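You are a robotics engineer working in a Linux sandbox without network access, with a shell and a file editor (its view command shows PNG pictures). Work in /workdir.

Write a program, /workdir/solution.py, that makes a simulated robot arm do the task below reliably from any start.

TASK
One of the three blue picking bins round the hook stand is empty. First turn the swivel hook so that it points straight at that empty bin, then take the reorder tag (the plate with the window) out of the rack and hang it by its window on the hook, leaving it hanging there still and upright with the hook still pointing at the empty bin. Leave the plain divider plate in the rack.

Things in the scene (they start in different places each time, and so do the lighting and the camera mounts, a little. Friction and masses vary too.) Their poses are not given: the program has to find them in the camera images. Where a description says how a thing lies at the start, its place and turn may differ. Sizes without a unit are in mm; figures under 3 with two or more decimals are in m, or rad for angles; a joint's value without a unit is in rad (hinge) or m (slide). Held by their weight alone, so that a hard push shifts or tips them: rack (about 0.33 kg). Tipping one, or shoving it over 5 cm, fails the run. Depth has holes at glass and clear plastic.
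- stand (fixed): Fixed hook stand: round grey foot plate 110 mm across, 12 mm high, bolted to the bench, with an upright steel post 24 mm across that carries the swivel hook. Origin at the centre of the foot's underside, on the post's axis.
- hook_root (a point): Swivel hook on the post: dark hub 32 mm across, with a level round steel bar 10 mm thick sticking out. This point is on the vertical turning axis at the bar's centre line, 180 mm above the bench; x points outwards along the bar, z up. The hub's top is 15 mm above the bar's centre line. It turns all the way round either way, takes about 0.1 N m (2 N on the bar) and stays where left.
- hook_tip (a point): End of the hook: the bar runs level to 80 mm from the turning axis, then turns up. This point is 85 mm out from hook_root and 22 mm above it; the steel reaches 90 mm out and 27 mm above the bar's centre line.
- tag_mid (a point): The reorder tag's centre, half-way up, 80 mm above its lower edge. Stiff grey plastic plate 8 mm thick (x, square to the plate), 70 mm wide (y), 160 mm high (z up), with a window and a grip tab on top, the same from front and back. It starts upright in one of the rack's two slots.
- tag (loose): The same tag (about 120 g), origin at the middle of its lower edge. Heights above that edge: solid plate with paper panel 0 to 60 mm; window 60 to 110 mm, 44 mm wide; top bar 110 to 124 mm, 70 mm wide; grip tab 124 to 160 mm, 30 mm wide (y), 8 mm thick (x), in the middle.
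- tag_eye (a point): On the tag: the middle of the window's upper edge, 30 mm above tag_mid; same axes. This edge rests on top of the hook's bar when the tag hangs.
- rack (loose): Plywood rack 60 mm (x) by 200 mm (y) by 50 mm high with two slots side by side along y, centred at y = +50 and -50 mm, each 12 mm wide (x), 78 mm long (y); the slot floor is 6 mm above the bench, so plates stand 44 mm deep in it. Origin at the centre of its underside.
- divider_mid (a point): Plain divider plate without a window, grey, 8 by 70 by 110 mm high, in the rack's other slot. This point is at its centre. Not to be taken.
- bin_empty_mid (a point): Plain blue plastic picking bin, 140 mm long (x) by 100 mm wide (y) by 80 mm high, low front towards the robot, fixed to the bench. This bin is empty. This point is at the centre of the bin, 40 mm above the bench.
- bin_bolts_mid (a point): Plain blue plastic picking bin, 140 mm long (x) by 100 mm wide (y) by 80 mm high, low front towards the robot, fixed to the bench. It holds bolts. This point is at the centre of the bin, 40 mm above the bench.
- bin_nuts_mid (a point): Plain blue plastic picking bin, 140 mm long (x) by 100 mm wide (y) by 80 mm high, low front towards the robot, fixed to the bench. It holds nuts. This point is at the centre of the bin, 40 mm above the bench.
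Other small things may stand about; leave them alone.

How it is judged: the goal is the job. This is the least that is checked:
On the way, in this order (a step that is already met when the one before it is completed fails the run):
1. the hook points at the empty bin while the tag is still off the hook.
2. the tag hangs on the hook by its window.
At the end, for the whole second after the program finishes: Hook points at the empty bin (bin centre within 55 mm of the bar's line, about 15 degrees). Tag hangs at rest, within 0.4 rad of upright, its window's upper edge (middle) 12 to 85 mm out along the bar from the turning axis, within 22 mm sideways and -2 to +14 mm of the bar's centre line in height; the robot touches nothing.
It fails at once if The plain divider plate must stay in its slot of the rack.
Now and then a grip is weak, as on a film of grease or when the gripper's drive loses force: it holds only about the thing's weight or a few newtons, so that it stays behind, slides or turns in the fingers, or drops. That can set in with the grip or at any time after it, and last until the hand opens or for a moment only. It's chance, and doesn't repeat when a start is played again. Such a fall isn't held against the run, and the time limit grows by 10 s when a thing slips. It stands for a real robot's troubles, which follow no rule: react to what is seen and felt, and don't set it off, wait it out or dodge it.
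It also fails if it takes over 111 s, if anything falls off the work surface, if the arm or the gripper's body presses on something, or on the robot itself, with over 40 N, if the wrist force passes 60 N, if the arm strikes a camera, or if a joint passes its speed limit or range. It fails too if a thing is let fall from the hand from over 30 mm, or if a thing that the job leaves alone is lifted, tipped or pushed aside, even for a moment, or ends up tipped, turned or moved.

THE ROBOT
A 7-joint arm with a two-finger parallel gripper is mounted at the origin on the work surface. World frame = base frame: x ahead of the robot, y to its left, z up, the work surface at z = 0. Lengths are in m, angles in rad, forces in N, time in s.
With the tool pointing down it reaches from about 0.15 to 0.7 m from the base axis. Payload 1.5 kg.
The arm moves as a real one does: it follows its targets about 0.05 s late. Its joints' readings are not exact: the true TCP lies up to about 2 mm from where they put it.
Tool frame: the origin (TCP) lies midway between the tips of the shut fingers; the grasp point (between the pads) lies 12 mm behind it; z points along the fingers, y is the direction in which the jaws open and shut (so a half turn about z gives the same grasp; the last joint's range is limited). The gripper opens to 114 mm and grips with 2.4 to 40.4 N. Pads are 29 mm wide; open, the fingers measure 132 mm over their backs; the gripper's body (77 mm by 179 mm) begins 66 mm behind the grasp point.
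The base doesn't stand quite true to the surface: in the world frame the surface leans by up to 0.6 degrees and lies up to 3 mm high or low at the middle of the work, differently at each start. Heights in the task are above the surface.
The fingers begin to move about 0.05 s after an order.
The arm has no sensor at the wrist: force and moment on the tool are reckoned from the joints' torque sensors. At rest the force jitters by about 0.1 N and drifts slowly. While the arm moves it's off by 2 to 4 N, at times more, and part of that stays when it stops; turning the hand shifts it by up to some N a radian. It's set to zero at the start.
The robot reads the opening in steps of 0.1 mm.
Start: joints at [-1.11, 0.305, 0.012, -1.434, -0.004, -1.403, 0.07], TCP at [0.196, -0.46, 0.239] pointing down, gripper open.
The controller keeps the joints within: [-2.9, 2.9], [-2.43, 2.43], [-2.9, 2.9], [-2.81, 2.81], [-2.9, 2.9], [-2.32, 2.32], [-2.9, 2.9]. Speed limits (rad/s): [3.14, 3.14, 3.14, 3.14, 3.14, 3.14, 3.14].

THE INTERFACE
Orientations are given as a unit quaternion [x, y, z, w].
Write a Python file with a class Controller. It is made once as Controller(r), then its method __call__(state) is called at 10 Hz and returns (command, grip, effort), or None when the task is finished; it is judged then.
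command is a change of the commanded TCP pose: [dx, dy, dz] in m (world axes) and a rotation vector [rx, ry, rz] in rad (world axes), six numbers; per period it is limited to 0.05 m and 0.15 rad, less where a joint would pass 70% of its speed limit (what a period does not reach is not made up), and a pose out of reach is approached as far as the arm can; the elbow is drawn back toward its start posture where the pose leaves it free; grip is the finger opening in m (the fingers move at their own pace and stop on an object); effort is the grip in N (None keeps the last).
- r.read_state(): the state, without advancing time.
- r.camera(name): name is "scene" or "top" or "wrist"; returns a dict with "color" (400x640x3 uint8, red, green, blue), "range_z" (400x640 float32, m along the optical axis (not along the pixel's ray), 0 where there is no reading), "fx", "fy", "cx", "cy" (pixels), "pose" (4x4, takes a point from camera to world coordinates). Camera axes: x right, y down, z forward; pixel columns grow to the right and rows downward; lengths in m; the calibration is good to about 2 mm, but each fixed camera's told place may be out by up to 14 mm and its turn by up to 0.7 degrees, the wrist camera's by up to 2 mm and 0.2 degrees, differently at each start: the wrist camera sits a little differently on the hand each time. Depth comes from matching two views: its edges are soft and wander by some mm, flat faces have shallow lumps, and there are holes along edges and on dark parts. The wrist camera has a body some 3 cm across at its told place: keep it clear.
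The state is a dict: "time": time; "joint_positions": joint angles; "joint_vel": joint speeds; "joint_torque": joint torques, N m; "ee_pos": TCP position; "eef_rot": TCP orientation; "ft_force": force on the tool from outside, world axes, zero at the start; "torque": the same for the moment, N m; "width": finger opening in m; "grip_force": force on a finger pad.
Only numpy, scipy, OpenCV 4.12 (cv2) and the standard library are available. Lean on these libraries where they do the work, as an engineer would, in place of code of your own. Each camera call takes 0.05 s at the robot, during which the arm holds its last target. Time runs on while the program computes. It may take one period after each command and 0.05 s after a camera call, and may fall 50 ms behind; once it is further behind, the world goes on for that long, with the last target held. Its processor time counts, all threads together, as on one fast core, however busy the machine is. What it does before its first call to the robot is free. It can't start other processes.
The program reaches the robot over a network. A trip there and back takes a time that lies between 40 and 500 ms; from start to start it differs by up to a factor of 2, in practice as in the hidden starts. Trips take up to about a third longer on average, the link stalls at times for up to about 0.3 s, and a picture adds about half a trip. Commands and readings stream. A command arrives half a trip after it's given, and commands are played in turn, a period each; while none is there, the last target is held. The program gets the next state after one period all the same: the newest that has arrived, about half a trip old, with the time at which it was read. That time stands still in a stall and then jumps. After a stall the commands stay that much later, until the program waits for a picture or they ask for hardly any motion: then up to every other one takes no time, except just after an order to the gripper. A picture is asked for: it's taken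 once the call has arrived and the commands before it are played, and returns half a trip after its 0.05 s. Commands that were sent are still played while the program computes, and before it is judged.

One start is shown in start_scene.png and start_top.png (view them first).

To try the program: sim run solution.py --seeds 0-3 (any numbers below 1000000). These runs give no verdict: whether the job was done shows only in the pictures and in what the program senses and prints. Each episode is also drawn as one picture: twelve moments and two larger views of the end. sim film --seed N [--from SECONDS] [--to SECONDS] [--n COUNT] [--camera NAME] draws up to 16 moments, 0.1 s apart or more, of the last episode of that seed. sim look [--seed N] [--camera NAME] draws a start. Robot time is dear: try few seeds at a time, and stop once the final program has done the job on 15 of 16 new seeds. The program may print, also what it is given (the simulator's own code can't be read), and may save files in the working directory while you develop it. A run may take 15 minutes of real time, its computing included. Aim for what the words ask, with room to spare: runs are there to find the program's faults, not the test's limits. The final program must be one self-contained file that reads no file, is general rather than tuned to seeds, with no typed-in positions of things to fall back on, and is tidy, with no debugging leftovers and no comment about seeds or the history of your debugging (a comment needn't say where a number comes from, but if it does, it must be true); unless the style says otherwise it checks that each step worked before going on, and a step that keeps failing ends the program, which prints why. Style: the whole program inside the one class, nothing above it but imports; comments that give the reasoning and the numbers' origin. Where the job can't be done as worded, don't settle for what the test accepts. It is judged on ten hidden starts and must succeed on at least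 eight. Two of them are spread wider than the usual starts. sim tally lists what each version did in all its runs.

View /workdir/start_scene.png

View /workdir/start_top.png

```bash
cd /workdir; ls -la; sim --help; sim run --help; sim look --help; sim film --help; nproc; python3 -V
```

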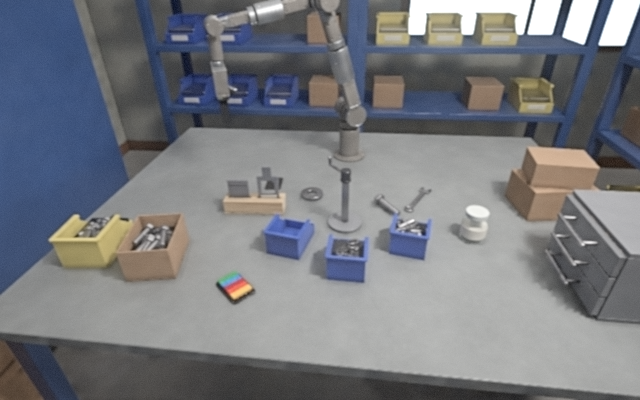

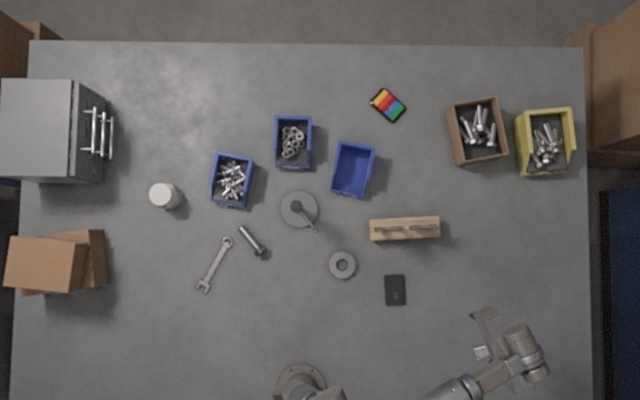

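```text
total 648
drwxr-xr-x  3 agent agent   4096 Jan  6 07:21 .
drwxr-xr-x 23 root  root    4096 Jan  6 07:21 ..
drwxr-xr-x  2 agent agent   4096 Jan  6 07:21 pics
-rw-r--r--  1 agent agent 332400 Jan  1  1970 start_scene.png
-rw-r--r--  1 agent agent 313095 Jan  1  1970 start_top.png
usage: sim [-h] {run,look,film,tally} ...

positional arguments:
  {run,look,film,tally}

options:
  -h, --help            show this help message and exit
usage: sim run [-h] [--seeds SEEDS] [--film] program

positional arguments:
  program

options:
  -h, --help     show this help message and exit
  --seeds SEEDS
  --film
usage: sim look [-h] [--seed SEED] [--camera CAMERA]

options:
  -h, --help       show this help message and exit
  --seed SEED
  --camera CAMERA
usage: sim film [-h] [--seed SEED] [--from START] [--to STOP] [--n N]
                [--camera CAMERA]

options:
  -h, --help       show this help message and exit
  --seed SEED
  --from START
  --to STOP
  --n N
  --camera CAMERA
4
Python 3.13.15
```

```bash
cd /workdir; for s in 1 2 3 4 5 6; do sim look --seed $s --camera top; done; sim look --seed 1 --camera wrist; sim look --seed 1; ls pics; python3 -c "import cv2,scipy,numpy;print(cv2.__version__,scipy.__version__,numpy.__version__)"; python3 -c "import matplotlib"
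```

```text
picture: /workdir/pics/look_1.png
picture: /workdir/pics/look_2.png
picture: /workdir/pics/look_3.png
picture: /workdir/pics/look_4.png
picture: /workdir/pics/look_5.png
picture: /workdir/pics/look_6.png
picture: /workdir/pics/look_7.png
picture: /workdir/pics/look_8.png
look_1.png
look_2.png
look_3.png
look_4.png
look_5.png
look_6.png
look_7.png
look_8.png
4.12.0 1.16.1 2.3.5
Traceback (most recent call last):
  File "<string>", line 1, in <module>
    import matplotlib
ModuleNotFoundError: No module named 'matplotlib'
```

```bash
cd /workdir; python3 -c "
import cv2,numpy as np
im=[cv2.imread(f'pics/look_{i}.png') for i in range(1,9)]
print([i.shape for i in im])
cv2.imwrite('m.png',np.vstack([np.hstack(im[i:i+2]) for i in range(0,8,2)]))"
```

View /workdir/m.png

```text
[(400, 640, 3), (400, 640, 3), (400, 640, 3), (400, 640, 3), (400, 640, 3), (400, 640, 3), (400, 640, 3), (400, 640, 3)]
```

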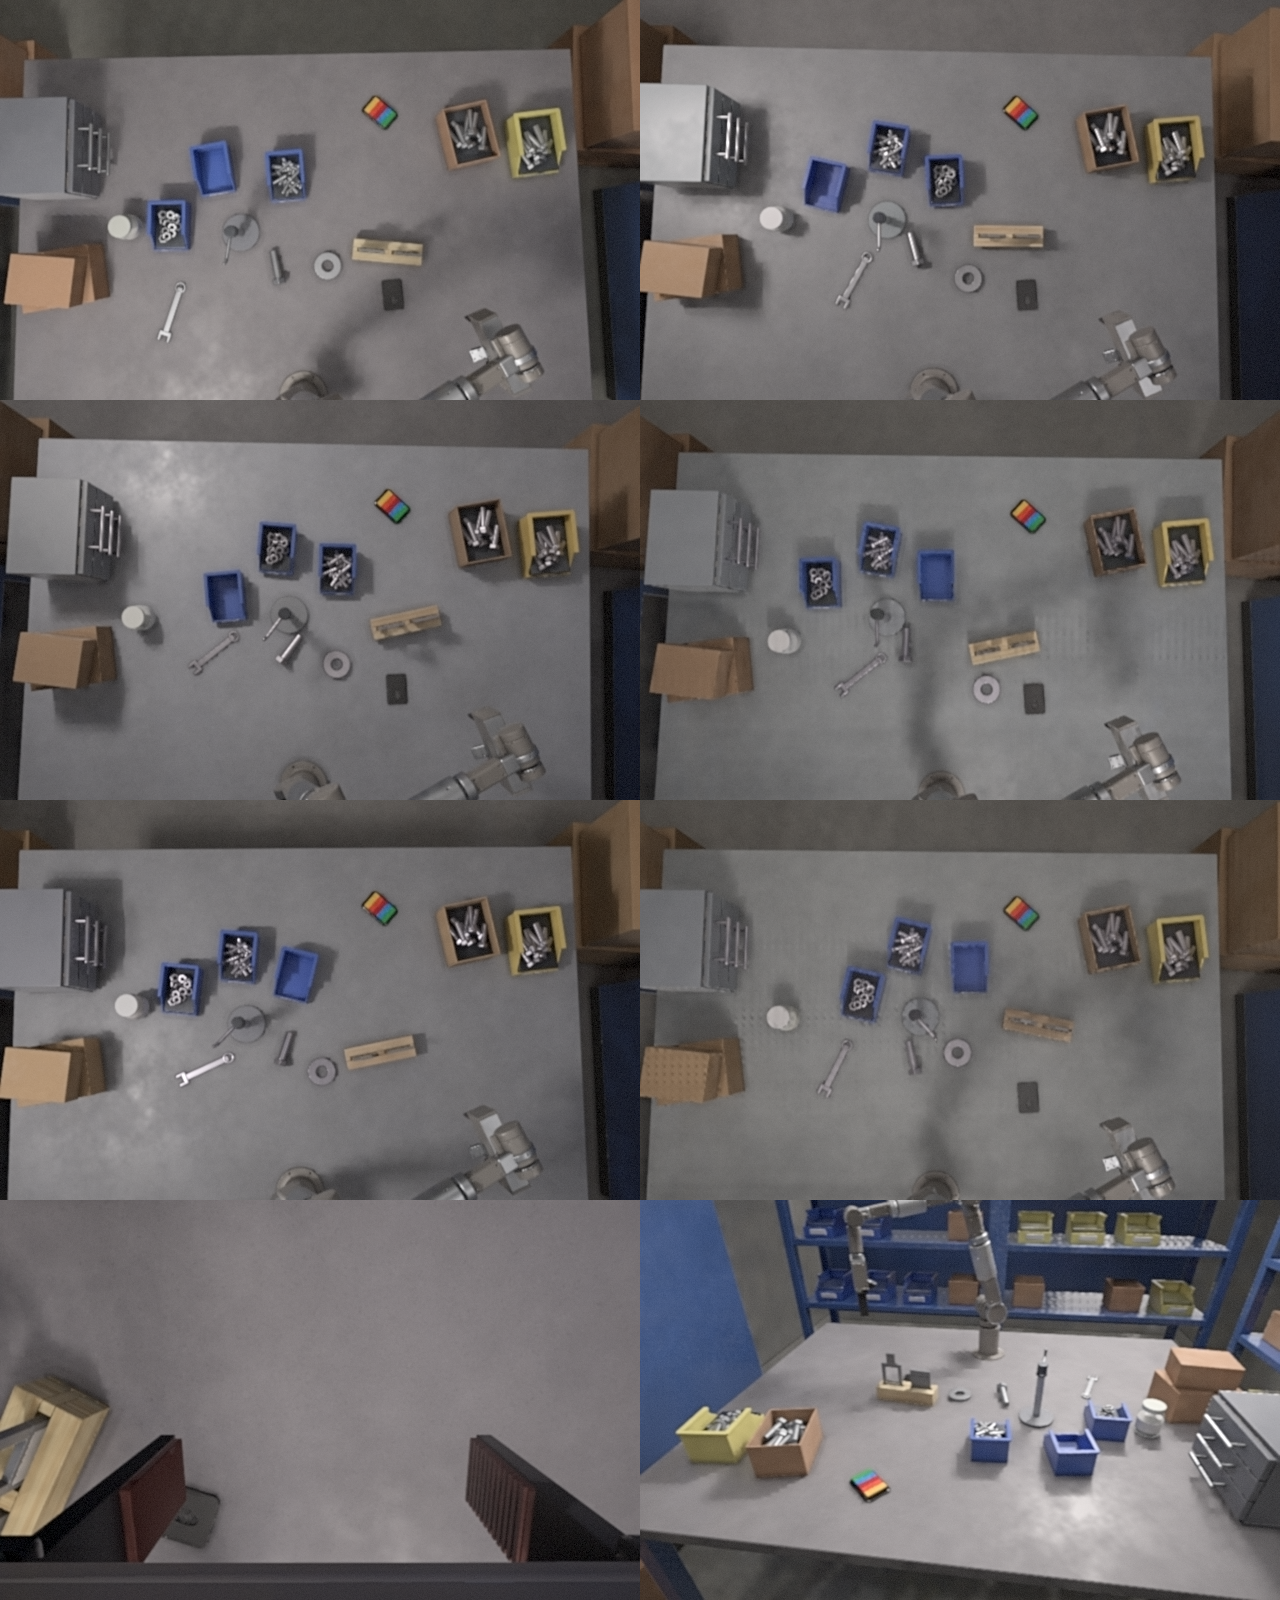

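```bash
cd /workdir; mkdir -p data; cat > probe.py <<'E'
import numpy as np, pickle, time, os, glob
class Controller:
    def __init__(s,r):
        s.r=r
    def __call__(s,st):
        print(st)
        d={n:s.r.camera(n) for n in ('top','scene','wrist')}
        d['state']=s.r.read_state()
        print(d['state']['time'])
        for n in ('top','scene','wrist'):
            print(n,{k:v for k,v in d[n].items() if k not in('color','range_z')})
        k=len(glob.glob('/workdir/data/p0_*'))
        pickle.dump(d,open(f'/workdir/data/p0_{k}.pkl','wb'))
        return None
E
time sim run probe.py --seeds 1-2; ls data; sim tally
```

```text
seed 1: ran (2.14 s)
  peaks (forces smoothed over 0.04 s; joint_speed as a share of its limit): {'wrist_N': 0.31, 'joint_speed': 0.01}
  printed:
    {'time': 0.0, 'joint_positions': array([-1.11102204e+00,  3.04990161e-01,  1.46148025e-02, -1.43876232e+00,
            1.12288775e-03, -1.40015600e+00,  6.90666303e-02]), 'joint_vel': array([-0.00071379,  0.00075097,  0.00059157,  0.00041429, -0.00636126,
            0.00216879,  0.00132454]), 'joint_torque': array([ 1.09158696e-01, -2.00374468e+01, -4.49087011e-01,  8.32361599e+00,
           -4.18559450e-01,  5.22177620e-03,  2.03871693e-02]), 'ee_pos': array([ 0.19775269, -0.45816019,  0.23642867]), 'eef_rot': array([ 8.34718844e-01, -5.50668319e-01,  3.55664878e-04, -2.95427670e-03]), 'ft_force': array([0., 0., 0.]), 'torque': array([ 0.00596966, -0.0136583 ,  0.00404095]), 'grip_force': 0.0, 'width': 0.11424}
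    0.75
    top {'fx': 524.3624392189047, 'fy': 524.3624392189047, 'cx': 325.68091969424944, 'cy': 192.84877057709616, 'pose': array([[-0.01992457, -0.99673628,  0.07822914,  0.45745135],
           [-0.99977037,  0.02048019,  0.00630653, -0.06635343],
           [-0.00788809, -0.07808553, -0.99691546,  1.5798318 ],
           [ 0.        ,  0.        ,  0.        ,  1.        ]])}
    scene {'fx': 378.48617539960725, 'fy': 378.48617539960725, 'cx': 317.99709133253845, 'cy': 192.5301401157005, 'pose': array([[-0.12484147,  0.4966387 , -0.85893225,  1.51168055],
           [ 0.99210473,  0.07291225, -0.1020392 ,  0.04967249],
           [ 0.01195007, -0.86488947, -0.50182008,  0.6664    ],
           [ 0.        ,  0.        ,  0.        ,  1.        ]])}
    wrist {'fx': 432.2376355429838, 'fy': 432.2376355429838, 'cx': 321.9185849756078, 'cy': 203.08729364164628, 'pose': array([[-0.92026104, -0.38150367, -0.08703206,  0.22569396],
           [-0.39126931,  0.89412358,  0.21783332, -0.51799798],
           [-0.00528679,  0.23451649, -0.97209777,  0.3998601 ],
           [ 0.        ,  0.        ,  0.        ,  1.        ]])}
seed 2: ran (2.07 s)
  peaks (forces smoothed over 0.04 s; joint_speed as a share of its limit): {'wrist_N': 0.16, 'joint_speed': 0.01}
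  printed:
    {'time': 0.0, 'joint_positions': array([-1.10860702e+00,  3.04915557e-01,  1.45717579e-02, -1.43392513e+00,
            1.26315445e-03, -1.40047930e+00,  6.78596816e-02]), 'joint_vel': array([ 7.73550377e-03,  1.68385912e-04,  9.21752232e-04, -9.14236003e-06,
           -1.77854030e-03, -5.25757333e-04,  2.95870593e-03]), 'joint_torque': array([-1.01120736e-01, -1.98974321e+01, -5.65564371e-01,  1.05935856e+01,
           -4.28787774e-01,  1.14471387e-02, -3.56581135e-03]), 'ee_pos': array([ 0.19967045, -0.45921971,  0.23823466]), 'eef_rot': array([ 0.83569494, -0.54918553,  0.00238293, -0.00188205]), 'ft_force': array([0., 0., 0.]), 'torque': array([ 0.00150344,  0.00784353, -0.00427188]), 'grip_force': 0.0, 'width': 0.11424}
    0.7167
    top {'fx': 524.3624392189047, 'fy': 524.3624392189047, 'cx': 325.68091969424944, 'cy': 192.84877057709616, 'pose': array([[ 0.01327935, -0.99596086,  0.08880103,  0.46000979],
           [-0.99984017, -0.0142891 , -0.01074496, -0.06514137],
           [ 0.01197045, -0.08864415, -0.99599143,  1.59249506],
           [ 0.        ,  0.        ,  0.        ,  1.        ]])}
    scene {'fx': 378.48617539960725, 'fy': 378.48617539960725, 'cx': 317.99709133253845, 'cy': 192.5301401157005, 'pose': array([[-0.15883045,  0.51715172, -0.84102734,  1.51539238],
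           [ 0.98727729,  0.07671158, -0.13927987,  0.07613407],
           [-0.00751229, -0.85244908, -0.52275628,  0.70033446],
           [ 0.        ,  0.        ,  0.        ,  1.        ]])}
    wrist {'fx': 432.2376355429838, 'fy': 432.2376355429838, 'cx': 321.9185849756078, 'cy': 203.08729364164628, 'pose': array([[-0.91803104, -0.38703931, -0.08613704,  0.22845664],
           [-0.39646754,  0.8928906 ,  0.21344759, -0.51785286],
           [-0.00570166,  0.23010205, -0.9731498 ,  0.40199765],
           [ 0.        ,  0.        ,  0.        ,  1.        ]])}
2 run
p0_0.pkl
p0_1.pkl
version 1, probe.py: 2 runs, on seeds 1-2; peak wrist force 0 N, highest fall 0 mm, largest shift of a thing to be left alone 0 mm
The program as it stands hasn't run.

real	0m5.269s
user	0m0.036s
sys	0m0.012s
```

```bash
cd /workdir; cat > util.py <<'E'
import numpy as np, pickle, cv2
from scipy.spatial.transform import Rotation as R
def cloud(c):
    z=c['range_z'];v,u=np.mgrid[:400,:640]
    P=np.dstack([(u-c['cx'])/c['fx']*z,(v-c['cy'])/c['fy']*z,z])
    return P@c['pose'][:3,:3].T+c['pose'][:3,3], z>0
def hm(c,lo=-0.01,hi=0.22):
    P,ok=cloud(c)
    h=cv2.applyColorMap(np.clip((P[...,2]-lo)/(hi-lo)*255,0,255).astype(np.uint8),cv2.COLORMAP_TURBO);h[~ok]=0
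    return h
def both(c): return np.hstack([c['color'][...,::-1],hm(c)])
E
python3 -c "
from util import *
d=pickle.load(open('data/p0_0.pkl','rb'))
s=d['state'];Rt=R.from_quat(s['eef_rot']).as_matrix();T=d['wrist']['pose']
print(Rt);print(Rt.T@T[:3,:3],Rt.T@(T[:3,3]-s['ee_pos']))
a=both(d['top']);b=both(d['scene'])
z=lambda im,x,y:cv2.resize(im[y:y+133,x:x+320],(640,266),interpolation=cv2.INTER_NEAREST)
cv2.imwrite('m.png',np.vstack([a,b,both(d['wrist']),np.hstack([z(a,130,160),z(a,770,160)]),np.hstack([z(b,200,140),z(b,840,140)])]))"
```

View /workdir/m.png

```text
[[ 0.39218318 -0.91987813  0.00407131]
 [-0.91988355 -0.39216544  0.00453074]
 [-0.0025711  -0.00552201 -0.99998145]]
[[-9.75106207e-04 -9.72711855e-01 -2.32014430e-01]
 [ 9.99999498e-01 -1.00248984e-03  1.20838059e-07]
 [-2.32709650e-04 -2.32014313e-01  9.72712344e-01]] [ 0.06555513 -0.00372491 -0.16357545]
```

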